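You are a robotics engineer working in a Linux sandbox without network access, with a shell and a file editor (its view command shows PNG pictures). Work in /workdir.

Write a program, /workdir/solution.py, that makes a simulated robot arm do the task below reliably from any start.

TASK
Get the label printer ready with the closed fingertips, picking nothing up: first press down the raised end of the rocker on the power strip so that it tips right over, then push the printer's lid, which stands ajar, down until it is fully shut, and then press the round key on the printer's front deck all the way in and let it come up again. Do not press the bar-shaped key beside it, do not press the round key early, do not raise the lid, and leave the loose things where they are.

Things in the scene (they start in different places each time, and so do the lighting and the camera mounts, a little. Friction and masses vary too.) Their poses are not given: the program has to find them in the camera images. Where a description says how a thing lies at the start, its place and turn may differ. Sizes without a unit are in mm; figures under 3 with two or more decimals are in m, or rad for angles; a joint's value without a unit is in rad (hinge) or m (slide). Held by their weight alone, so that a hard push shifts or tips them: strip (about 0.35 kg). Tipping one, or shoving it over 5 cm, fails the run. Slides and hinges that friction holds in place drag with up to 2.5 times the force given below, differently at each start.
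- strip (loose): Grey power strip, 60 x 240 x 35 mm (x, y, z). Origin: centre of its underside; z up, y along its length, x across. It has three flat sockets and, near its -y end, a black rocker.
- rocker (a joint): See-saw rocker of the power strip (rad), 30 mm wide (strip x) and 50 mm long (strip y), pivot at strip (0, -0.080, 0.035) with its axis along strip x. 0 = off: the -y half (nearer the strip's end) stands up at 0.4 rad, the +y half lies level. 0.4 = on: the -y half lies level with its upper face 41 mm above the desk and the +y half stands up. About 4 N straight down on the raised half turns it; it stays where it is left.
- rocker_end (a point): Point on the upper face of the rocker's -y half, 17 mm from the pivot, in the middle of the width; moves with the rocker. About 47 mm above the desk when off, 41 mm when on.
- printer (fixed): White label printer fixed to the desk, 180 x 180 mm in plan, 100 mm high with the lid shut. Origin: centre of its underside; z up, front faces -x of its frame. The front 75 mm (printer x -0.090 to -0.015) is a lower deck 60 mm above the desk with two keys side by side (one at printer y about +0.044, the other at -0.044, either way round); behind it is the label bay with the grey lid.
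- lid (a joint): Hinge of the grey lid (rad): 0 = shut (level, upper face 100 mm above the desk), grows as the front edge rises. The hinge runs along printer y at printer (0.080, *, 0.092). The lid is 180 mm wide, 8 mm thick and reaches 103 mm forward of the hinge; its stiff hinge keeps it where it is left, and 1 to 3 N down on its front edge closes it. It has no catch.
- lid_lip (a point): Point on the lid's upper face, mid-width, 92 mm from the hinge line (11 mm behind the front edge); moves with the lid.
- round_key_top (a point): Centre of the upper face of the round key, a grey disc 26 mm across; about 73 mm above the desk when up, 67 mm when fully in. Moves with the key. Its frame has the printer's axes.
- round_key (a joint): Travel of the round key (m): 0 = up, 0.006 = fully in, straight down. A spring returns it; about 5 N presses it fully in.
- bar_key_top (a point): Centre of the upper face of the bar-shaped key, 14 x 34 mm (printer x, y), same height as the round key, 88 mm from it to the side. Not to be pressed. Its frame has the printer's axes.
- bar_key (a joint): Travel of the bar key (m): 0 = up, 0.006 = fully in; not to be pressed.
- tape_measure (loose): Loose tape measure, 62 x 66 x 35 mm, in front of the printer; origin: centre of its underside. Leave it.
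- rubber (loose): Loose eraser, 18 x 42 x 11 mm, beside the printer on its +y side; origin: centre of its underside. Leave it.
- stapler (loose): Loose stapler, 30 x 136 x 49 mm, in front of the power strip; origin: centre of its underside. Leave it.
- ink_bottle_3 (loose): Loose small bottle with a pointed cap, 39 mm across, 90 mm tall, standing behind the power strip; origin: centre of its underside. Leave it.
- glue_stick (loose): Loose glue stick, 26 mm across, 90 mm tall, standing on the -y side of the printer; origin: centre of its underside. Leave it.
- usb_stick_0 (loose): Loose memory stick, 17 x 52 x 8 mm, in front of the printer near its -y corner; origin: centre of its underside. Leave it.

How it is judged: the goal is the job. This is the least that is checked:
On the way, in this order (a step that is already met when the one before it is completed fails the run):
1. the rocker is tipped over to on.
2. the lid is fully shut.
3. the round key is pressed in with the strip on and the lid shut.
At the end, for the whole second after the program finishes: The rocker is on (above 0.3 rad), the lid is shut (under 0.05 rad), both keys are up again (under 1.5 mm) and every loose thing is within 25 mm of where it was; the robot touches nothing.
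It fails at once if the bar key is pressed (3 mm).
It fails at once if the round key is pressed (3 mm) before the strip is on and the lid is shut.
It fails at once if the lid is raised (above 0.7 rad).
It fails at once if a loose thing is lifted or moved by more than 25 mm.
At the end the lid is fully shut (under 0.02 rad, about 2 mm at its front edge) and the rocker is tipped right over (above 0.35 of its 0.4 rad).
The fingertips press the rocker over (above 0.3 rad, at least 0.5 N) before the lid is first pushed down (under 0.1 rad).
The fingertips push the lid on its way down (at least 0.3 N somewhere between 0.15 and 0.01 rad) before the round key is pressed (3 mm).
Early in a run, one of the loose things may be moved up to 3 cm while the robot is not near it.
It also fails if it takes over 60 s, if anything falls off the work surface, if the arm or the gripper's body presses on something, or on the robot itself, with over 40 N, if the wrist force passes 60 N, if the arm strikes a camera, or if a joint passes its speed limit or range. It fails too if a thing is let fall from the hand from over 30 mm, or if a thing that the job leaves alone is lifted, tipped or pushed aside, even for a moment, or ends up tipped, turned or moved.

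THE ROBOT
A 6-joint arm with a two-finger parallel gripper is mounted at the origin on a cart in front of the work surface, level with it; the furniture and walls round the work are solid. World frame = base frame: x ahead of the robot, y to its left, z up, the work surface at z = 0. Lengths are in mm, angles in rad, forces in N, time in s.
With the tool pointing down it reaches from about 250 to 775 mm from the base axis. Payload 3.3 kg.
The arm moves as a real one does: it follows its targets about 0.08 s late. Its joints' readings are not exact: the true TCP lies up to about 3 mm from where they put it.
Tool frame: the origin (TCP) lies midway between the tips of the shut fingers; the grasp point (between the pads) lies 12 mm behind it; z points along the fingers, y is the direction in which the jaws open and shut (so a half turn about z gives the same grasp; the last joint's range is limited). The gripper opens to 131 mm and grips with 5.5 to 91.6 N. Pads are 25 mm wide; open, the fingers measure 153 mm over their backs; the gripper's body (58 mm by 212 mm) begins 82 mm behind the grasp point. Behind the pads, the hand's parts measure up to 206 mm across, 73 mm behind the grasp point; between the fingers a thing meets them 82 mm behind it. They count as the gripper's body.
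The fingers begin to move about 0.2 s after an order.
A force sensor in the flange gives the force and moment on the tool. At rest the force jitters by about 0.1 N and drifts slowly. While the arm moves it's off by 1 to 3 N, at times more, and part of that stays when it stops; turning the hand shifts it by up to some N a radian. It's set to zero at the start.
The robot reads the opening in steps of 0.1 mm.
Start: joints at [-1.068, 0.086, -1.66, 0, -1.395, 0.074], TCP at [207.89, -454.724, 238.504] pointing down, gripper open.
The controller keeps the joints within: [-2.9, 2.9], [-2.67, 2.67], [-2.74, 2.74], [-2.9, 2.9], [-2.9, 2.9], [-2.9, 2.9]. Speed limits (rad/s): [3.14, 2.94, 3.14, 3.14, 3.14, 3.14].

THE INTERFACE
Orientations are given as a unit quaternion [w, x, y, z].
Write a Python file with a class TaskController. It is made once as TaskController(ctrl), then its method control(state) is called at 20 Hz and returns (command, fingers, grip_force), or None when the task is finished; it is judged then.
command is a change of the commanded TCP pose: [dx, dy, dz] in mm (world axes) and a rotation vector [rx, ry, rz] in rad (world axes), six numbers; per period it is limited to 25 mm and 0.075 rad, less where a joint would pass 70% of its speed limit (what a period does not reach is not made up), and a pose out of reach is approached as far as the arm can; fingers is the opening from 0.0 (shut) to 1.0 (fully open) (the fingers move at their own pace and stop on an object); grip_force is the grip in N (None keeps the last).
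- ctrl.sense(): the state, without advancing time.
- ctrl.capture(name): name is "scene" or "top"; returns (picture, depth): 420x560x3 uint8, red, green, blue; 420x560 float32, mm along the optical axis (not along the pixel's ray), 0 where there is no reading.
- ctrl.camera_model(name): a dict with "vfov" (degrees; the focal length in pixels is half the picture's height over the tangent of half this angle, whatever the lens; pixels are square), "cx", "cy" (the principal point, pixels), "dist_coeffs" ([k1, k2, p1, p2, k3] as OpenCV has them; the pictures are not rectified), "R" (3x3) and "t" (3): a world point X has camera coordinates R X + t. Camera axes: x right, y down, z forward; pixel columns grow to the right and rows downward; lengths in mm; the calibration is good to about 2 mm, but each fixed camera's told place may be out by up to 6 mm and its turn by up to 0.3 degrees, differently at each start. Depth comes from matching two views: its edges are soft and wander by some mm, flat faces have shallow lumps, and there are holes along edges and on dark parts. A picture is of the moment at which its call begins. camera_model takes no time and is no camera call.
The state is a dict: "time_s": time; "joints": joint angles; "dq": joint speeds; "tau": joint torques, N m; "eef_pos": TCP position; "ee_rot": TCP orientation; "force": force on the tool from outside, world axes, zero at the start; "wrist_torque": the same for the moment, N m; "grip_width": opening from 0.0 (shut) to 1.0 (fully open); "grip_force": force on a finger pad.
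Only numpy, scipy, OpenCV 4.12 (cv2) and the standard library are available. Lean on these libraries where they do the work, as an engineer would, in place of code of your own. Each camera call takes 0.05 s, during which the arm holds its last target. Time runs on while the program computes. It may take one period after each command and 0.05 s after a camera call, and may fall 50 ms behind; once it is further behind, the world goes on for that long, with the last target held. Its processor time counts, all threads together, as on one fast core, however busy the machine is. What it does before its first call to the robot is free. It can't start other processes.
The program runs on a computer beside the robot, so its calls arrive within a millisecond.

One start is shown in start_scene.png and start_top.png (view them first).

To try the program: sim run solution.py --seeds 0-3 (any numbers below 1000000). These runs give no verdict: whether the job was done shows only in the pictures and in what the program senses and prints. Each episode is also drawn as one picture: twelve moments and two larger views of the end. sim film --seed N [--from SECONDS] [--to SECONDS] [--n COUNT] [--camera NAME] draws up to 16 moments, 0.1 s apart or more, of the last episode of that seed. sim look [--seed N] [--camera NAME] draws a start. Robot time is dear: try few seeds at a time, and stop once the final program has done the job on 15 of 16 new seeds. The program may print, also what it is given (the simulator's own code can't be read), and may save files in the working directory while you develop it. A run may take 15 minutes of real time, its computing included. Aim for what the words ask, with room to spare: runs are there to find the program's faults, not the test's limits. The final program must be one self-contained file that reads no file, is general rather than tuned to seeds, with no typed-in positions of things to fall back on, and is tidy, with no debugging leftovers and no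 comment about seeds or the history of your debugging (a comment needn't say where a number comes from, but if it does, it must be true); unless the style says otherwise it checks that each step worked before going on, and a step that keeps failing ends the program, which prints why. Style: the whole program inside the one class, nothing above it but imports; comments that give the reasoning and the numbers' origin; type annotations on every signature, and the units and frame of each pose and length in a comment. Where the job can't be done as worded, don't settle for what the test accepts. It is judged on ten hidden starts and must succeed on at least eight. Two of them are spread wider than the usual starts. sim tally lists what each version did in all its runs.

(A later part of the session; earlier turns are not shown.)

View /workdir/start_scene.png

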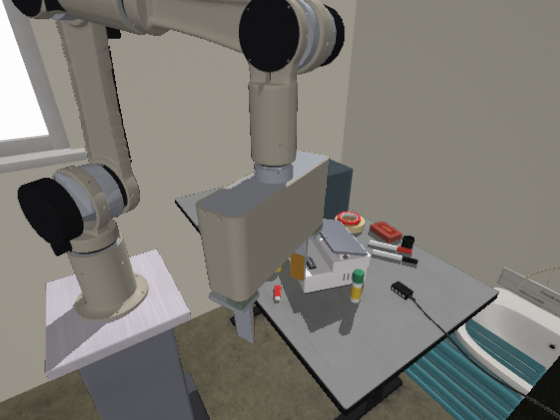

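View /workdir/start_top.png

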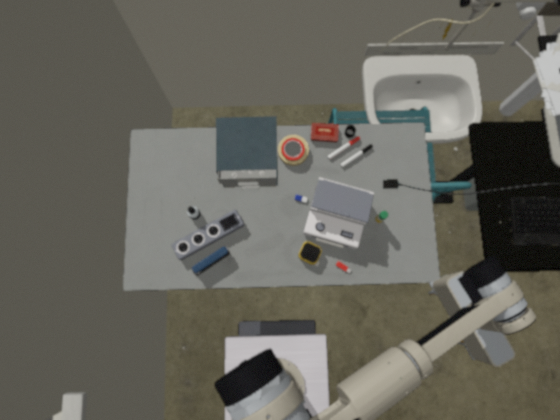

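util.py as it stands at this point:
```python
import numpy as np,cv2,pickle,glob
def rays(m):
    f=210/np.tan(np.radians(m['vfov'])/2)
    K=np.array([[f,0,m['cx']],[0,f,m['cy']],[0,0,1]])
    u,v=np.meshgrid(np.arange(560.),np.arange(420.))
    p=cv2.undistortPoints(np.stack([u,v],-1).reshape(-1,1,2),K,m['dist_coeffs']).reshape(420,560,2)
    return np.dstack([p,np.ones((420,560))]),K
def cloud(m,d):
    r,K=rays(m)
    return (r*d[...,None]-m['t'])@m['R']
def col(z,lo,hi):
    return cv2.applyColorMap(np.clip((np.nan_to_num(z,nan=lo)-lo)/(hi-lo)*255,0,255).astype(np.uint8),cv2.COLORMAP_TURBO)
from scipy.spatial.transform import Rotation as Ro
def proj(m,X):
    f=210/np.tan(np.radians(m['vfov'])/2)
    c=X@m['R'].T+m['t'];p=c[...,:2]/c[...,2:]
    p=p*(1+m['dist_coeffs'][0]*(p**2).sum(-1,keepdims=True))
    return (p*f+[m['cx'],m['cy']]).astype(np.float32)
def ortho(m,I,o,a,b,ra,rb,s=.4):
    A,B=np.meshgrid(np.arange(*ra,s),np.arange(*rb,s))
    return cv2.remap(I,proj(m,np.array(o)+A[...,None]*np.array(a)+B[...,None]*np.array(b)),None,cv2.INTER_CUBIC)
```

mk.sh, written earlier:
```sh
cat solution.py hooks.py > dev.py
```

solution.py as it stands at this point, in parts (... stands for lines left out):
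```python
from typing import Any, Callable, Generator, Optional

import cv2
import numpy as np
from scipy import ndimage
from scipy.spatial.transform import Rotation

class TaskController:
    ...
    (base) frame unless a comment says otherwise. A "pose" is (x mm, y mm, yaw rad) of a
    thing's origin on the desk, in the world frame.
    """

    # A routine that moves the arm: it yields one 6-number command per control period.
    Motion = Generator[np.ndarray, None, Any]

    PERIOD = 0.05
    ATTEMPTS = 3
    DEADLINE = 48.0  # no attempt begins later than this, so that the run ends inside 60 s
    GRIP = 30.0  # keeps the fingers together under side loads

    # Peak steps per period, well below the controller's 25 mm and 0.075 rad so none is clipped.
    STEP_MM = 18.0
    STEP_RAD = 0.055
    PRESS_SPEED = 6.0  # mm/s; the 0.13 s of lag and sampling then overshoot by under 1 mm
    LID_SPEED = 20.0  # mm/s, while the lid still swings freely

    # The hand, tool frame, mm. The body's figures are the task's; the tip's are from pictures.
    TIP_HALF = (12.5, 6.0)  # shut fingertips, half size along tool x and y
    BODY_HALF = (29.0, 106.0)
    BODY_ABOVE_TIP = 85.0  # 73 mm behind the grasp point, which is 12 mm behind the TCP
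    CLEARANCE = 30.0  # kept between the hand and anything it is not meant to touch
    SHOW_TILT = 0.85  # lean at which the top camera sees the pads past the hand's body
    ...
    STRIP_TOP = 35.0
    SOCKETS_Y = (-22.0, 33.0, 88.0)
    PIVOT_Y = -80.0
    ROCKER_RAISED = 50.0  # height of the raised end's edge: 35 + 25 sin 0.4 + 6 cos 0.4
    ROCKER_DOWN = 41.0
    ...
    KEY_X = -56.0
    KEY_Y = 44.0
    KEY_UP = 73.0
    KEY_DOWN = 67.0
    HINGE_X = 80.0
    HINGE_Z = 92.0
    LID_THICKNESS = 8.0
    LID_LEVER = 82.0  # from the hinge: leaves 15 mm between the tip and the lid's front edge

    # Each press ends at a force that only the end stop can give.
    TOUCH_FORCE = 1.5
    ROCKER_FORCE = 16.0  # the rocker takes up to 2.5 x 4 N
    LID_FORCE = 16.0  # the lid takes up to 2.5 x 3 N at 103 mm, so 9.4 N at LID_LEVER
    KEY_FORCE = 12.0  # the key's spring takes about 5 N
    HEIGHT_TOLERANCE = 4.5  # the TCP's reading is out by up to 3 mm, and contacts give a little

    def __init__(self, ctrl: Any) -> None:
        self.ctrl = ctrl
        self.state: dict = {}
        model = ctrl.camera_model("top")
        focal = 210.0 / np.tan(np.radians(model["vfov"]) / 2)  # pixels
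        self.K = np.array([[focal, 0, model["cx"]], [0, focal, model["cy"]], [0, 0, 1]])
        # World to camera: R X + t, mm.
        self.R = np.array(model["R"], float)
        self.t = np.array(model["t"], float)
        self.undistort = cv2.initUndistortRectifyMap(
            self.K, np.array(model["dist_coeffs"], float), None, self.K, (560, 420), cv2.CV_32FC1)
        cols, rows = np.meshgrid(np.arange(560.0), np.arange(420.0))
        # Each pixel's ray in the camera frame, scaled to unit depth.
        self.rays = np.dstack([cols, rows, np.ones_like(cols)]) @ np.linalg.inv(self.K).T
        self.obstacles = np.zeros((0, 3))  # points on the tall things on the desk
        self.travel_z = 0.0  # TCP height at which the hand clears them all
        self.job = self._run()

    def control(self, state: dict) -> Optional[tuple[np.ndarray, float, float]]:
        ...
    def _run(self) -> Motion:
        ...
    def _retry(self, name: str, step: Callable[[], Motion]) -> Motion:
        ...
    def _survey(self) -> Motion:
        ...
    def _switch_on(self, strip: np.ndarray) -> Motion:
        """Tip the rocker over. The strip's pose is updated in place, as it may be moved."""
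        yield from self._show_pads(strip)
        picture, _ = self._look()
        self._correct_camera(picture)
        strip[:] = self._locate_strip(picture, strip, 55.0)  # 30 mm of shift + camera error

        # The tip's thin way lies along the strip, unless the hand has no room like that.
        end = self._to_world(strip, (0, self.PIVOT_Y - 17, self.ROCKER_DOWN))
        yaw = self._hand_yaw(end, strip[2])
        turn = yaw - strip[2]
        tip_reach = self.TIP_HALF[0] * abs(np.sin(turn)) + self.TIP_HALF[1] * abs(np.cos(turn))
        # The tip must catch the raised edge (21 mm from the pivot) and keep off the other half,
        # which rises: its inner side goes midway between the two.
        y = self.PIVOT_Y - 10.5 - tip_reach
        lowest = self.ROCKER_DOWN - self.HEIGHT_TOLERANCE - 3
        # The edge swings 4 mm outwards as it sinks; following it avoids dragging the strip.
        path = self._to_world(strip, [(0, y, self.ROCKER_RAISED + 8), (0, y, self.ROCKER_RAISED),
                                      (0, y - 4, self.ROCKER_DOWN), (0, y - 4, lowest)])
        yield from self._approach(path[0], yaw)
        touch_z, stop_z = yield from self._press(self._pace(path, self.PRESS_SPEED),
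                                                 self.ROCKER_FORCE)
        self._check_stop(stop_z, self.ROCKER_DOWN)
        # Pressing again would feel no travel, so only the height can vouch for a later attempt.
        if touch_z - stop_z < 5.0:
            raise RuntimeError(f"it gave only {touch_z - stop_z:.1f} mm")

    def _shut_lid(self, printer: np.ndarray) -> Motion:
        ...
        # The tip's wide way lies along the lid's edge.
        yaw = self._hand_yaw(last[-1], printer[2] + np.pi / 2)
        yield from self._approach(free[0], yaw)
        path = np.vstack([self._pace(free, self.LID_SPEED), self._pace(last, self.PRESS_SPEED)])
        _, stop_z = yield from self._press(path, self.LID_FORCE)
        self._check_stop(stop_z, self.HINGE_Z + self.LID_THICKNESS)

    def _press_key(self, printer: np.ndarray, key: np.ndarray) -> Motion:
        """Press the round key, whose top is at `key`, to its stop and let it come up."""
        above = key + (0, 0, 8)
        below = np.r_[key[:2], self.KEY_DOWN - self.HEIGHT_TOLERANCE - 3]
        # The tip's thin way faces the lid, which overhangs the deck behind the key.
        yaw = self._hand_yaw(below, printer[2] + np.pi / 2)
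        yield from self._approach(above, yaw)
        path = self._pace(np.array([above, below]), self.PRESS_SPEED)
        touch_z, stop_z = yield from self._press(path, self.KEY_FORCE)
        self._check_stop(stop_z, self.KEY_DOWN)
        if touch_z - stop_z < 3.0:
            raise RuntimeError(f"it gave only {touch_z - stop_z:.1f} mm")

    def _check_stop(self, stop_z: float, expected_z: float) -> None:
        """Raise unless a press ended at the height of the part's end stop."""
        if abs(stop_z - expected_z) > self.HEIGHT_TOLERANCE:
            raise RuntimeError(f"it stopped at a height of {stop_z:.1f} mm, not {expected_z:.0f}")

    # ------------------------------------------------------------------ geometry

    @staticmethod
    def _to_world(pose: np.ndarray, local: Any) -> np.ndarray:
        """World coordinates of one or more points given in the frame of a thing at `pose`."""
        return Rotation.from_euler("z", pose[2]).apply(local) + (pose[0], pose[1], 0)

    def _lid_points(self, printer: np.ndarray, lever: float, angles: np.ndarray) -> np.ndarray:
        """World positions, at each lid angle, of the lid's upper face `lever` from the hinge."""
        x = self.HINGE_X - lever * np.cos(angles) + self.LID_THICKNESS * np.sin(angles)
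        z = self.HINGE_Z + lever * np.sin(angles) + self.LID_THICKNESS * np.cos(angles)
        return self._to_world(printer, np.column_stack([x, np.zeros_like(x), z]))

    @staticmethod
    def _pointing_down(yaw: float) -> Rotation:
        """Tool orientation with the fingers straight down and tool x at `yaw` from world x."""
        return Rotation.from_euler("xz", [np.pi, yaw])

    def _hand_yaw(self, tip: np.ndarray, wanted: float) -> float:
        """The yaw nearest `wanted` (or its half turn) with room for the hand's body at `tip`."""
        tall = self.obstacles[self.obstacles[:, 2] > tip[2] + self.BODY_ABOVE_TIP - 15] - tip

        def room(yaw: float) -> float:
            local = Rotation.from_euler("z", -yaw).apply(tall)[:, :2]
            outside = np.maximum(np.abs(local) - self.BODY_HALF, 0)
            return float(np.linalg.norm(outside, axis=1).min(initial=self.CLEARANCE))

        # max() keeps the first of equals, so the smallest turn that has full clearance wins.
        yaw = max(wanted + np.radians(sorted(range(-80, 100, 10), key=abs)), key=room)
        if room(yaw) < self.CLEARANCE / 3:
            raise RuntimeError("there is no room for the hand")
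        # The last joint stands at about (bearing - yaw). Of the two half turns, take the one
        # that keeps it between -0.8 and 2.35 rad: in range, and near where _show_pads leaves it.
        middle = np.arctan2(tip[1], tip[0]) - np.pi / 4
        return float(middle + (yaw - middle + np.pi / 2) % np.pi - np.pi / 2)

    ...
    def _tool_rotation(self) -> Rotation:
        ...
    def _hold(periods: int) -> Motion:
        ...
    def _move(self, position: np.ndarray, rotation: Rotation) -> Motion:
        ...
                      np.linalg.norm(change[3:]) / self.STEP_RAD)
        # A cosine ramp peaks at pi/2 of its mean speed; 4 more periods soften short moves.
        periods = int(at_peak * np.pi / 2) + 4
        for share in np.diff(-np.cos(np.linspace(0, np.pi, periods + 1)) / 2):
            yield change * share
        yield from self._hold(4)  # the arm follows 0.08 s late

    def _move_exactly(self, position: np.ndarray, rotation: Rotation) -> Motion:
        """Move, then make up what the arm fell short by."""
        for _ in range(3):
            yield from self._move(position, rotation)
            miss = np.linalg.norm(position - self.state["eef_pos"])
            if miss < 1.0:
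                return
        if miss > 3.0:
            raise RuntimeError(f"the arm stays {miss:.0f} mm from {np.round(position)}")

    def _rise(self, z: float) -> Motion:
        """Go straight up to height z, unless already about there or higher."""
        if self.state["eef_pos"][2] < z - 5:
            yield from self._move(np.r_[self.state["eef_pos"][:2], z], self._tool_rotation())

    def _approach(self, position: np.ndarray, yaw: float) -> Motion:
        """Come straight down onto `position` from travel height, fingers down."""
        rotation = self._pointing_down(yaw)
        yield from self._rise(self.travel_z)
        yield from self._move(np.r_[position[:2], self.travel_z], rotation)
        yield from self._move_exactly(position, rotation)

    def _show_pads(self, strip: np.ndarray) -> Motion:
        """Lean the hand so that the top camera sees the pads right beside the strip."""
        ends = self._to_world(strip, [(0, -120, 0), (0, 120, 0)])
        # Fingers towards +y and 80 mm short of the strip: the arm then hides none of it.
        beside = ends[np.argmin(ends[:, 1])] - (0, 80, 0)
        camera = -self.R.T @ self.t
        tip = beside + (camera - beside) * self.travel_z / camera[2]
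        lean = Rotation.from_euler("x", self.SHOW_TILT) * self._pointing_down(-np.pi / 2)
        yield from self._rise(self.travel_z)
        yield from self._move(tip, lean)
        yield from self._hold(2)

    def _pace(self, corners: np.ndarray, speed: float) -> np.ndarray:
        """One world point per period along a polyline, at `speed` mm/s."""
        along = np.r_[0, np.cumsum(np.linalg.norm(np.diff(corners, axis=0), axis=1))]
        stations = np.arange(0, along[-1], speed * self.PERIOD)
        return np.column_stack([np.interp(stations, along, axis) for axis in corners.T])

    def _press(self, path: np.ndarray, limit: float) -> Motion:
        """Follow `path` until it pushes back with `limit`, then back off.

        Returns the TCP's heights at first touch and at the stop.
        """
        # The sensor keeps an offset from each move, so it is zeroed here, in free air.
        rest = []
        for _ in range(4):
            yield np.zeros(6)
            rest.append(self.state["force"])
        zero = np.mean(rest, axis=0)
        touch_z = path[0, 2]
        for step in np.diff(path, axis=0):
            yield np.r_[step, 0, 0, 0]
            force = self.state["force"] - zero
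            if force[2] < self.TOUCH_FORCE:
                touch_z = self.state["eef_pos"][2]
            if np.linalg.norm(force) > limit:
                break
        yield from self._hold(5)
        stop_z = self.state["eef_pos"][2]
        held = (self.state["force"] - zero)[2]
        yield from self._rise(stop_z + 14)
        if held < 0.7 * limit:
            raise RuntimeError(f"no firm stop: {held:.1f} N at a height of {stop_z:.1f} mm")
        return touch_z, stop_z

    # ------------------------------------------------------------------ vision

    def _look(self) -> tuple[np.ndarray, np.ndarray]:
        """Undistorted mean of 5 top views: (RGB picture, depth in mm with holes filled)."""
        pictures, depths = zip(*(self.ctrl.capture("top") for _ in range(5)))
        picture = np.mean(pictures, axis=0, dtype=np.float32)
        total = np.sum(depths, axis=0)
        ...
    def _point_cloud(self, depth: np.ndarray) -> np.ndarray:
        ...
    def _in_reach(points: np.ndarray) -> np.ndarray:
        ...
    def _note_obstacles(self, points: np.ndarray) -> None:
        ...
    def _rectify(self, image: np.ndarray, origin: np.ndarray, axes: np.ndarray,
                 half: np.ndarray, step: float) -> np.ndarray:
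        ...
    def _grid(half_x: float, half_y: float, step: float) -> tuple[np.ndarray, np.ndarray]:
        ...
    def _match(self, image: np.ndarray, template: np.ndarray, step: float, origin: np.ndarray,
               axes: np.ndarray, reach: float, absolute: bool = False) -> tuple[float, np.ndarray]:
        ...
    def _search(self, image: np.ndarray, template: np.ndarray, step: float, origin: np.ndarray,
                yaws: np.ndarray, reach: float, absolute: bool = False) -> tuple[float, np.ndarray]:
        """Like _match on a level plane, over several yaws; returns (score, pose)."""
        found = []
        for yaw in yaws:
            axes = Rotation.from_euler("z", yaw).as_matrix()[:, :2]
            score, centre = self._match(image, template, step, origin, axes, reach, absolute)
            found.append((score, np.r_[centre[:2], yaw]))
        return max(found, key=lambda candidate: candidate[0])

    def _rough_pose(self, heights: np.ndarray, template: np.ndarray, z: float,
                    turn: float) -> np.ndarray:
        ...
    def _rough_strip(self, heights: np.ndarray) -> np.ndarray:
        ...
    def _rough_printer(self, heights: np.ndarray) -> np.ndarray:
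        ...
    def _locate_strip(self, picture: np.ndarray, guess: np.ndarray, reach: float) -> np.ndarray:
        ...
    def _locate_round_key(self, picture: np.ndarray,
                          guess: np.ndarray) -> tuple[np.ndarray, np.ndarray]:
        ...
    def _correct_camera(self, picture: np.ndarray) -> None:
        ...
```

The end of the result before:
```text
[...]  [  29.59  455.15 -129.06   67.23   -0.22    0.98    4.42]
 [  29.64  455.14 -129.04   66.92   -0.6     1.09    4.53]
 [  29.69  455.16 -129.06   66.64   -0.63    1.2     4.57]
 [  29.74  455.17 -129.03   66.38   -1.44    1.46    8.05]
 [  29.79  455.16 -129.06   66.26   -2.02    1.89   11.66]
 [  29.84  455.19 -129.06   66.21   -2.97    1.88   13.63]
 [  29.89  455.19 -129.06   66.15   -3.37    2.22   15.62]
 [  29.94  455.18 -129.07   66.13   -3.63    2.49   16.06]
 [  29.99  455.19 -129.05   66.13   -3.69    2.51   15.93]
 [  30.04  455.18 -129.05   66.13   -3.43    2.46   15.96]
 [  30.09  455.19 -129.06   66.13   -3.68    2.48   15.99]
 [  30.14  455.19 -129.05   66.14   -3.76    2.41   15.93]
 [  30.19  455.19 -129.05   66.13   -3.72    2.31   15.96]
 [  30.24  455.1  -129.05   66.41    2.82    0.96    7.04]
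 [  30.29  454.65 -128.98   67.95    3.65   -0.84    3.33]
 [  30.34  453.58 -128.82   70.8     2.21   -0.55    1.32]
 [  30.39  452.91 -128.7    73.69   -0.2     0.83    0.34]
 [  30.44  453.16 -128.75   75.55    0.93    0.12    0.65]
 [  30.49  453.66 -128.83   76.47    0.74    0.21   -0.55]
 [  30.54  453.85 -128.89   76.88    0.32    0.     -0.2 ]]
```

```bash
cd /workdir; cat > plot.py <<'E'
import sys,pickle,numpy as np,cv2
ims=[]
for k in sys.argv[1:]:
    d=pickle.load(open(f'data/r_{k}.pkl','rb'))
    L=np.array([l[1:8] for l in d['log']])
    im=np.full((420,1700,3),255,np.uint8)
    for f in range(-10,31,5): cv2.line(im,(0,310-10*f),(1700,310-10*f),(210,210,210));cv2.putText(im,str(f),(0,310-10*f),0,.4,(0,0,0))
    for t in range(0,42,2): cv2.putText(im,str(t),(t*40,415),0,.4,(0,0,0))
    for y,c in ((L[:,4]*10,(0,0,255)),(L[:,5]*10,(0,160,0)),(L[:,6]*10,(255,0,0)),(L[:,3],(0,0,0))):
        cv2.polylines(im,[np.c_[L[:,0]*40,310-y].astype(np.int32)],False,c)
    ims.append(im)
cv2.imwrite('m.png',np.vstack(ims))
E
python3 plot.py 9248; sim film --seed 1 --from 20.5 --to 24 --n 4 --camera scene
```

View /workdir/m.png

```text
picture: /workdir/pics/part_0_1.png
```

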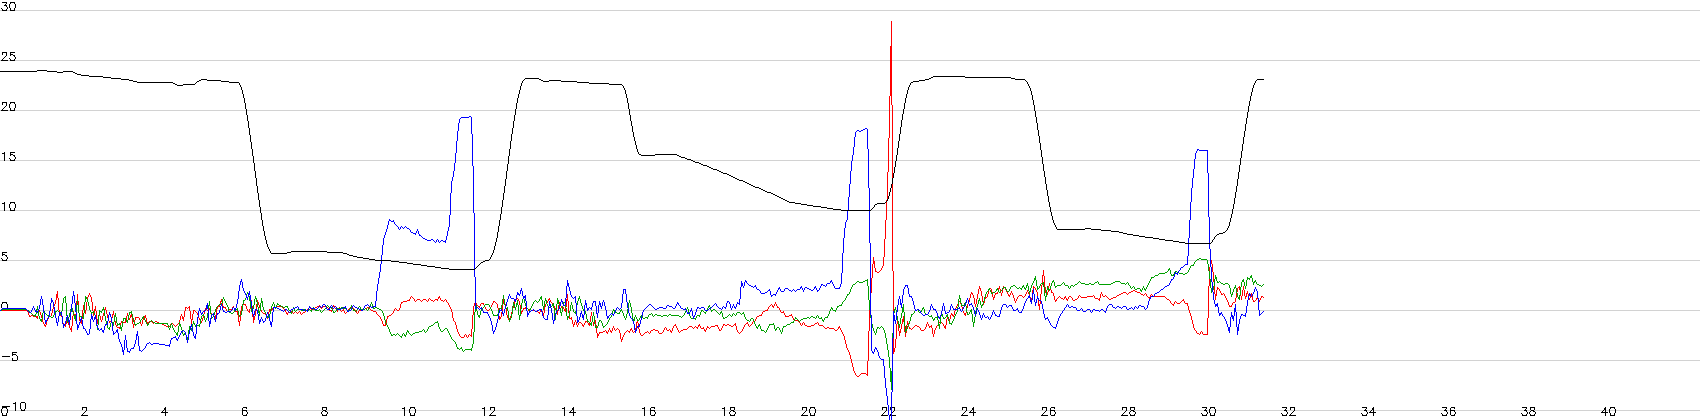

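View /workdir/pics/part_0_1.png

```bash
cd /workdir; python3 -c "
from util import *
a=cv2.imread('pics/film_6_1.png')[880:1010,860:1010]
d=pickle.load(open('data/hand.pkl','rb'))
I=np.mean([x[0] for v in d['v'][:1] for x in v['top']],0)[...,::-1]
b=ortho(d['m']['top'],np.clip((I-80)*3,0,255).astype(np.uint8),(545,-180,135),(0,-1,0),(-1,0,0),(-110,110),(-97.5,97.5),.25)
cv2.imwrite('m.png',np.hstack([cv2.resize(a,None,fx=6,fy=6,interpolation=cv2.INTER_CUBIC),b]))
d=pickle.load(open('data/r_9248.pkl','rb'))
np.set_printoptions(suppress=True,precision=1)
print(np.array([l[1:8] for l in d['log'] if 21.9<l[1]<22.6]))
"
```

View /workdir/m.png

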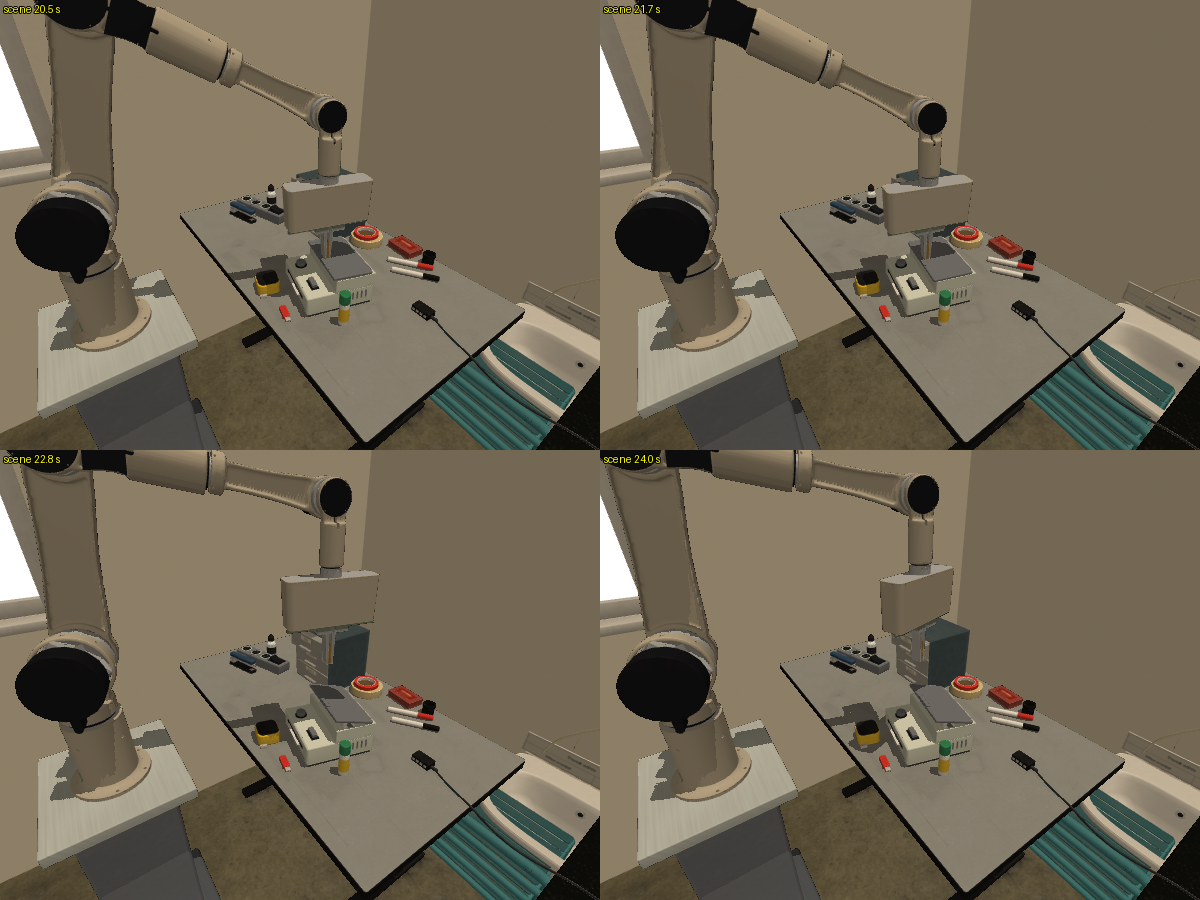

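```text
[[  21.9  494.7 -183.8  106.6    3.8   -1.8   -4.1]
 [  22.   494.8 -183.9  106.9    3.9   -1.8   -4.8]
 [  22.   494.8 -183.9  106.9    4.1   -1.7   -5. ]
 [  22.1  494.8 -183.9  106.9    4.4   -1.8   -5. ]
 [  22.1  494.7 -183.8  107.3    7.9   -2.5   -7.4]
 [  22.2  495.  -183.9  109.7   12.1   -3.6   -9.1]
 [  22.2  496.1 -184.2  115.1   19.    -5.1  -11.6]
 [  22.3  498.4 -184.9  123.6   28.9   -8.   -17.5]
 [  22.3  494.9 -183.9  134.2   -4.3   -0.5   -0.2]
 [  22.4  491.6 -183.   145.9   -3.6    0.3   -1.3]
 [  22.4  491.7 -183.1  158.9   -0.6   -0.9    0.1]
 [  22.5  492.4 -183.3  172.7   -2.5   -1.7    1.3]
 [  22.5  493.  -183.4  186.3   -1.6   -0.5    0.3]
 [  22.6  493.6 -183.6  198.9   -0.7    0.5    1.9]]
```

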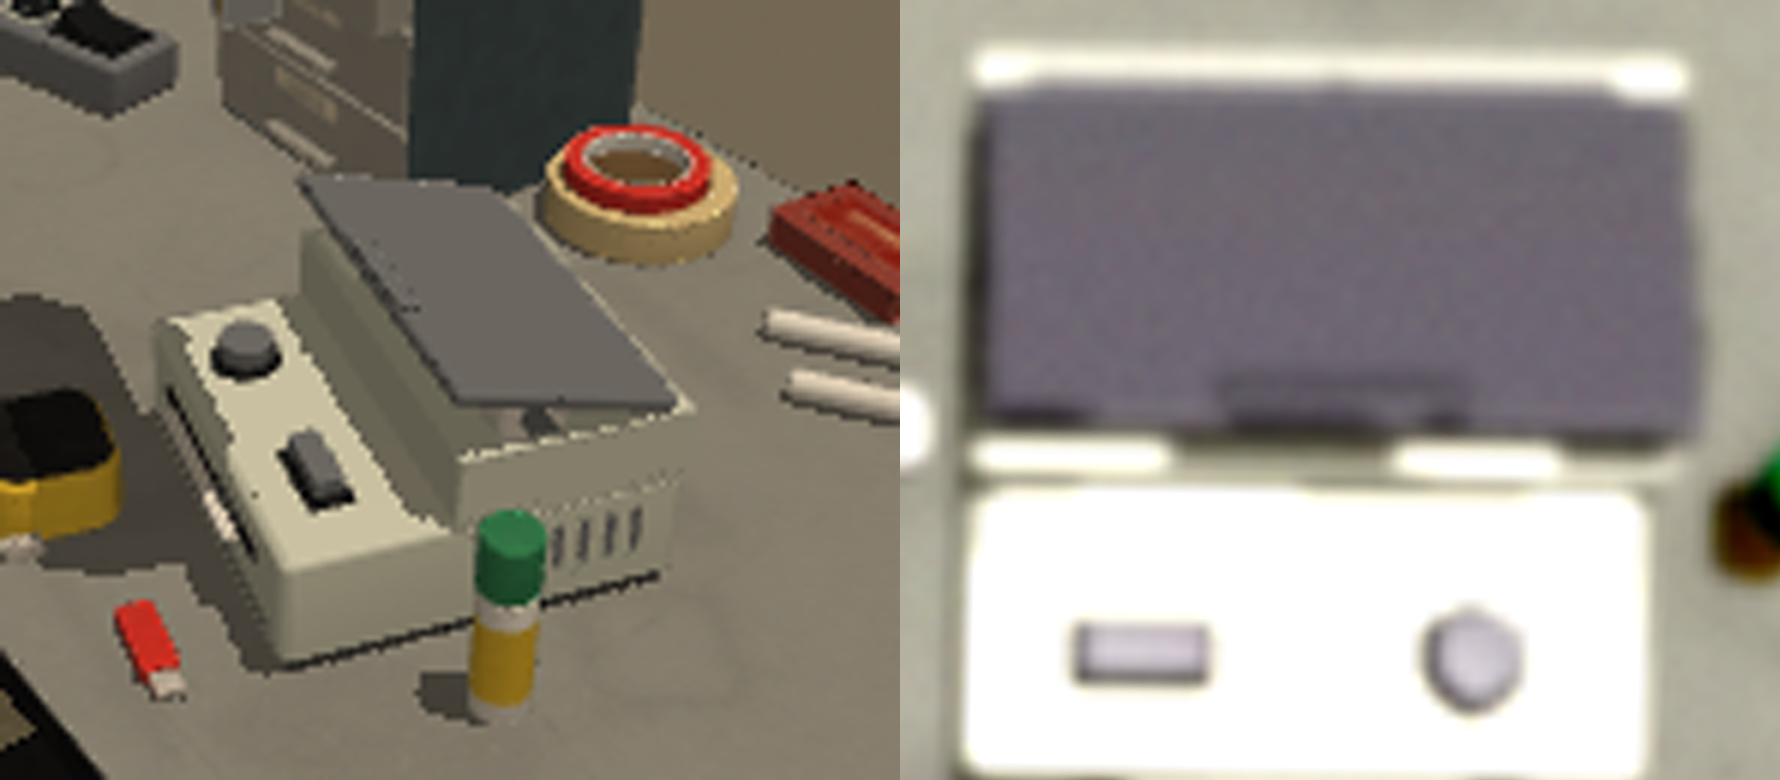

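```bash
cd /workdir; python3 - <<'E'
s=open('solution.py').read()
def rep(a,b):
    global s
    assert s.count(a)==1,a
    s=s.replace(a,b)
def block(a,b,new):
    global s
    s=s[:s.index(a)]+new+s[s.index(b):]
rep("Generator, Optional","Generator, NamedTuple, Optional")
rep('''    PERIOD = 0.05
''','''    class Felt(NamedTuple):
        """What a press felt: world heights of the TCP in mm, upward forces in N."""

        touch_z: float  # where the contact began
        stop_z: float  # where the push ended
        firm: bool  # whether it ended against a stop
        push_back: float  # mean force over the first 4 mm of the way back up

    PERIOD = 0.05
''')
rep("DEADLINE = 48.0  # no attempt begins later than this, so that the run ends inside 60 s","DEADLINE = 48.0  # no attempt begins later than this: one takes up to 12 of the 60 s")
rep('''    LID_SPEED = 20.0  # mm/s, while the lid still swings freely
''','''    FREE_SPEED = 18.0  # mm/s, while the lid still swings freely, and when letting go
    STEER_GAIN = 0.15  # share of a sideways error made up per period; low because of the lag
''')
rep('''    LID_LEVER = 82.0  # from the hinge: leaves 15 mm between the tip and the lid's front edge
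''','''    # Where the tip pushes, from the hinge. The lid has a grip ridge from about 90 mm outwards; a
    # tip that rests against it wedges as it rises and pulls the lid open, so keep 15 mm off.
    LID_LEVER = 68.0
''')
rep("ROCKER_FORCE = 16.0","ROCKER_FORCE = 19.0")
rep("LID_FORCE = 16.0  # the lid takes up to 2.5 x 3 N at 103 mm, so 9.4 N at LID_LEVER","LID_FORCE = 19.0  # the lid takes up to 2.5 x 3 N at 103 mm, so 11.4 N at LID_LEVER")
rep('''and contacts give a little
''','''and contacts give a little
    OVERTRAVEL = 10.0  # a path runs this far past the stop: that tolerance plus the arm's give
''')
rep('''        self.job = self._run()
''','''        self.rocker_top = 0.0  # highest first touch on the rocker, over all attempts
        self.job = self._run()
''')
block("        lowest = self.ROCKER_DOWN","    # ------------------------------------------------------------------ geometry",'''        # The edge swings 4 mm outwards as it sinks; following it avoids dragging the strip. The
        # slant begins in the air so that the joints are already moving that way at the touch.
        path = self._to_world(strip, [(0, y + 3, self.ROCKER_RAISED + 7),
                                      (0, y - 4, self.ROCKER_DOWN),
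                                      (0, y - 4, self.ROCKER_DOWN - self.OVERTRAVEL)])
        felt = yield from self._press(self._pace(path, self.PRESS_SPEED), yaw, self.ROCKER_FORCE)
        self.rocker_top = max(self.rocker_top, felt.touch_z)
        self._check_stop(felt, self.ROCKER_DOWN)
        # The level half is at the same height, but only the raised one gives way (by 9 mm).
        if self.rocker_top - felt.stop_z < 6.0:
            raise RuntimeError(f"it gave only {self.rocker_top - felt.stop_z:.1f} mm")

    def _shut_lid(self, printer: np.ndarray) -> Motion:
        """Push the lid down along its own arc, and see that it stays down."""
        # The arc begins above 0.7 rad, which the lid never passes, and ends below its stop.
        free = self._lid_points(printer, np.linspace(0.78, 0.1, 12))
        last = self._lid_points(printer, np.linspace(0.1, -self.OVERTRAVEL / self.LID_LEVER, 4))
        path = np.vstack([self._pace(free, self.FREE_SPEED), self._pace(last, self.PRESS_SPEED)])
        # The tip's wide way lies along the lid's edge.
        yaw = self._hand_yaw(last[-1], printer[2] + np.pi / 2)
        shut_z = self.HINGE_Z + self.LID_THICKNESS
        self._check_stop((yield from self._press(path, yaw, self.LID_FORCE)), shut_z)

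        # The key must wait for a shut lid, so swing the arm 0.6 rad out of the way and look.
        aside = Rotation.from_euler("z", 0.6).apply(self.state["eef_pos"])
        yield from self._travel(aside, yaw + 0.6)
        heights = self._point_cloud(self._look()[1])[..., 2].astype(np.float32)
        front = self._rectify(heights, self._to_world(printer, (5, 0, shut_z)),
                              self._level_axes(printer[2]), np.array([5, 23]), 3.0)
        if np.median(front) > shut_z + 7:  # depth is good to a few mm
            raise RuntimeError(f"its front still stands {np.median(front):.0f} mm high")
        # The raised lid is no longer in the hand's way: forget what was seen of it.
        local = (self.obstacles[:, :2] - printer[:2]) @ self._level_axes(printer[2])[:2]
        self.obstacles = self.obstacles[np.abs(local).max(axis=1, initial=0) > 105]

    def _press_key(self, printer: np.ndarray, key: np.ndarray) -> Motion:
        """Press the round key, whose top is at world point `key`, in and let it come up."""
        path = np.array([key + (0, 0, 8), np.r_[key[:2], self.KEY_DOWN - self.OVERTRAVEL]])
        # The tip's thin way faces the lid, which overhangs the deck behind the key.
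        yaw = self._hand_yaw(path[-1], printer[2] + np.pi / 2)
        felt = yield from self._press(self._pace(path, self.PRESS_SPEED), yaw, self.KEY_FORCE)
        self._check_stop(felt, self.KEY_DOWN)
        # Of the 6 mm of travel, the first may pass before the spring reaches TOUCH_FORCE.
        if felt.touch_z - felt.stop_z < 3.0:
            raise RuntimeError(f"it gave only {felt.touch_z - felt.stop_z:.1f} mm")
        if felt.push_back < 1.0:  # the spring gives about 3 N there
            raise RuntimeError("it did not follow the fingers up")

    def _check_stop(self, felt: Felt, expected_z: float) -> None:
        """Raise unless a press ended firmly at the world height of the part's end stop."""
        if not felt.firm:
            raise RuntimeError(f"no firm stop was felt down to {felt.stop_z:.1f} mm")
        if abs(felt.stop_z - expected_z) > self.HEIGHT_TOLERANCE:
            raise RuntimeError(f"it stopped {felt.stop_z:.1f} mm high, not {expected_z:.0f} mm")

''')
block("    def _lid_points","    def _hand_yaw",'''    @staticmethod
    def _level_axes(yaw: float) -> np.ndarray:
        """World directions (3 x 2) of the x and y axes of a thing turned by `yaw`."""
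        return Rotation.from_euler("z", yaw).as_matrix()[:, :2]

    def _lid_points(self, printer: np.ndarray, angles: np.ndarray) -> np.ndarray:
        """World positions, at each lid angle, of the spot that is pushed on its upper face."""
        x = self.HINGE_X - self.LID_LEVER * np.cos(angles) + self.LID_THICKNESS * np.sin(angles)
        z = self.HINGE_Z + self.LID_LEVER * np.sin(angles) + self.LID_THICKNESS * np.cos(angles)
        return self._to_world(printer, np.column_stack([x, np.zeros_like(x), z]))

    @staticmethod
    def _hand_rotation(yaw: float, lean: float = 0.0) -> Rotation:
        """Tool to world: fingers down, tool x at `yaw`, then leant to point towards world +y."""
        return Rotation.from_euler("xzx", [np.pi, yaw, lean])

''')
rep('''            local = Rotation.from_euler("z", -yaw).apply(tall)[:, :2]
            outside = np.maximum(np.abs(local) - self.BODY_HALF, 0)
''','''            outside = np.maximum(np.abs(tall @ self._level_axes(yaw)) - self.BODY_HALF, 0)
''')
rep('''            axes = Rotation.from_euler("z", yaw).as_matrix()[:, :2]
''','''            axes = self._level_axes(yaw)
''')
block("    def _move_exactly","    def _rise","")
block("    def _approach","    def _show_pads",'''    def _travel(self, position: np.ndarray, yaw: float, lean: float = 0.0) -> Motion:
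        """Rise to travel height and cross to above `position`."""
        yield from self._rise(self.travel_z)
        goal = np.r_[position[:2], self.travel_z]
        # A move turns the shorter way round, which near a half turn may be into the last
        # joint's limit; so a big turn is made in two.
        turn = yaw - (self.state["joints"][0] - self.state["joints"][5])
        if abs(turn) > 2.3:
            halfway = (self.state["eef_pos"] + goal) / 2
            yield from self._move(halfway, self._hand_rotation(yaw - turn / 2))
        yield from self._move(goal, self._hand_rotation(yaw, lean))

''')
block('        lean = Rotation.from_euler("x"',"    def _pace",'''        yield from self._travel(tip, -np.pi / 2, self.SHOW_TILT)
        yield from self._hold(2)

''')
block("    def _press(self","    # ------------------------------------------------------------------ vision",'''    def _follow(self, path: np.ndarray, zero: np.ndarray, limit: float) -> Motion:
        """Follow world points, one per period, until the force less `zero` passes `limit`.

        Returns the TCP's height and the upward force in each period, as two arrays.
        """
        trace = []
        for index, step in enumerate(np.diff(path, axis=0)):
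            # At these speeds joint friction makes the arm stray by 2 to 3 mm. Steer it back to
            # where it should be by now (2 periods behind), but only sideways.
            stray = path[max(index - 2, 0)] - self.state["eef_pos"]
            yield np.r_[step + self.STEER_GAIN * stray * (1, 1, 0), 0, 0, 0]
            force = self.state["force"] - zero
            trace.append((self.state["eef_pos"][2], force[2]))
            if np.linalg.norm(force) > limit:
                break
        return np.array(trace).T

    def _press(self, path: np.ndarray, yaw: float, limit: float) -> Motion:
        """Come down on the start of `path`, push along it up to `limit`, let go; returns Felt."""
        yield from self._travel(path[0], yaw)
        for _ in range(2):  # the second move makes up what the first fell short by
            yield from self._move(path[0], self._hand_rotation(yaw))
        miss = np.linalg.norm(path[0] - self.state["eef_pos"])
        if miss > 5.0:
            raise RuntimeError(f"the arm stays {miss:.0f} mm from {np.round(path[0])}")
        # The sensor keeps an offset from each move, so it is zeroed here, in free air.
        rest = []
        for _ in range(4):
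            yield np.zeros(6)
            rest.append(self.state["force"])
        zero = np.mean(rest, axis=0)

        heights, forces = yield from self._follow(path, zero, limit)
        touch_z = heights[forces < self.TOUCH_FORCE].min(initial=path[0, 2])
        yield from self._hold(5)
        stop = self.state["eef_pos"].copy()
        firm = (self.state["force"] - zero)[2] > 0.75 * limit

        way_up = self._pace(np.array([stop, stop + (0, 0, 18)]), self.FREE_SPEED)
        heights, forces = yield from self._follow(way_up, zero, np.inf)
        yield from self._hold(2)
        push_back = np.interp(stop[2] + np.arange(1, 5), heights, forces).mean()
        return self.Felt(float(touch_z), float(stop[2]), bool(firm), float(push_back))

''')
rep("mean force over the first 4 mm of the way back up","mean force from 1 to 4 mm up on the way back")
open('solution.py','w').write(s)
h=open('hooks.py').read()
h=h[:h.index("    def _press")]+'''    def _follow(s,path,zero,lim):
        s.n=getattr(s,'n',0)+1;s.tag=f'p{s.n}'
        r=yield from super()._follow(path,zero,lim)
        L=np.array([l[1:8] for l in s.log if l[0]==s.tag]);s.tag='';F=L[:,4:7]-zero
        if lim<99: print(f't={L[-1,0]:.1f} med',np.median(F[F[:,2]>1.2],0),'xy err',L[-1,1:3]-path[len(L)-2,:2],end=' ')
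        else: print('minFz up',F[:,2].min().round(1),end=' ')
        return r
    def _press(s,*a):
        r=yield from super()._press(*a)
        print(np.array(r));return r
    def _rectify(s,im,o,ax,half,step):
        r=super()._rectify(im,o,ax,half,step)
        if step==3.0: print('lid seen',np.percentile(r,[5,50,95]))
        return r
'''
open('hooks.py','w').write(h)
E
sh mk.sh; sim run dev.py --seeds 1-2
```

```text
seed 1: ran (35.11 s, 0.26 s of it while the program computed)
  peaks (forces smoothed over 0.04 s; joint_speed as a share of its limit): {'wrist_N': 22.65, 'joint_speed': 0.28}
  printed:
    t=0.1 strip [573.41 314.19   0.25] rocker [593.45 236.74] [0.97, 0.97]
    printer [ 492.71 -180.52    6.01] [ 450.76 -122.97   73.  ] [0.97, 0.82]
    pads 0.97 across/along [2. 7.]
    t=3.9 strip [577.1  307.91   0.25] rocker [597.13 230.46] [0.97, 0.97]
    yaw off -80
    t=11.1 med [ 0.38 -1.49  6.91] xy err [-0.06 -0.05] minFz up -1.1 [49.76 40.55  1.   -0.46]
    printer [ 496.44 -185.73    6.01] [ 454.49 -128.18   73.  ] [0.96, 0.82]
    t=21.3 med [ 0.27 -0.5   2.85] xy err [ 0.27 -0.58] minFz up -0.6 [125.22  99.32   1.    -0.48]
    lid seen [ 94.6   97.72 101.87]
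    t=31.3 med [-1.98  0.66  3.37] xy err [ 0.19 -0.16] minFz up -0.5 [71.38 66.21  1.    2.78]
    Done: the strip is on, the lid is shut and the round key was pressed.
    t=33.6 strip [576.86 308.88   0.24] rocker [596.22 231.26] [0.97, 0.97]
    joints [-1.07  0.02 -1.95 -0.   -1.65  0.07] [ 0.4   0.58 -1.25  0.81 -1.01  1.65] travel 227 key 9248
seed 2: ran (38.18 s, 0.33 s of it while the program computed)
  peaks (forces smoothed over 0.04 s; joint_speed as a share of its limit): {'wrist_N': 22.55, 'joint_speed': 0.22}
  printed:
    t=0.1 strip [535.99 228.72   6.27] rocker [534.59 148.73] [0.95, 0.96]
    printer [ 501.2  -291.16    5.39] [ 431.76 -275.33   73.  ] [0.83, 0.97]
    pads 0.96 across/along [-6. -2.]
    t=3.5 strip [528.01 229.86   6.27] rocker [526.61 149.87] [0.96, 0.96]
    t=11.6 med [ 0.02 -1.36  4.72] xy err [-0.07  0.22] minFz up -0.6 [48.8  40.43  1.   -0.49]
    printer [ 494.31 -289.02    5.39] [ 424.88 -273.19   73.  ] [0.83, 0.97]
    t=23.8 med [ 1.52 -2.43  3.38] xy err [ 0.07 -0.09] minFz up -0.7 [130.54  99.44   1.    -0.41]
    lid seen [ 93.68  97.04 101.58]
    t=34.3 med [-1.79 -2.32  3.71] xy err [0.44 0.43] minFz up -0.3 [71.6  66.26  1.    2.31]
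    Done: the strip is on, the lid is shut and the round key was pressed.
    t=36.6 strip [528.02 230.86   6.27] rocker [526.63 150.87] [0.96, 0.95]
    joints [-1.07  0.08 -1.86 -0.   -1.68  0.07] [ 0.32  0.41 -1.36  0.76 -1.    2.01] travel 223 key 2241
seed 1 drawn, picture: /workdir/pics/film_8_1.png
seed 2 drawn, picture: /workdir/pics/film_8_2.png
2 run
```

```bash
cd /workdir; python3 plot.py 9248 2241
```

View /workdir/m.png

View /workdir/pics/film_8_2.png

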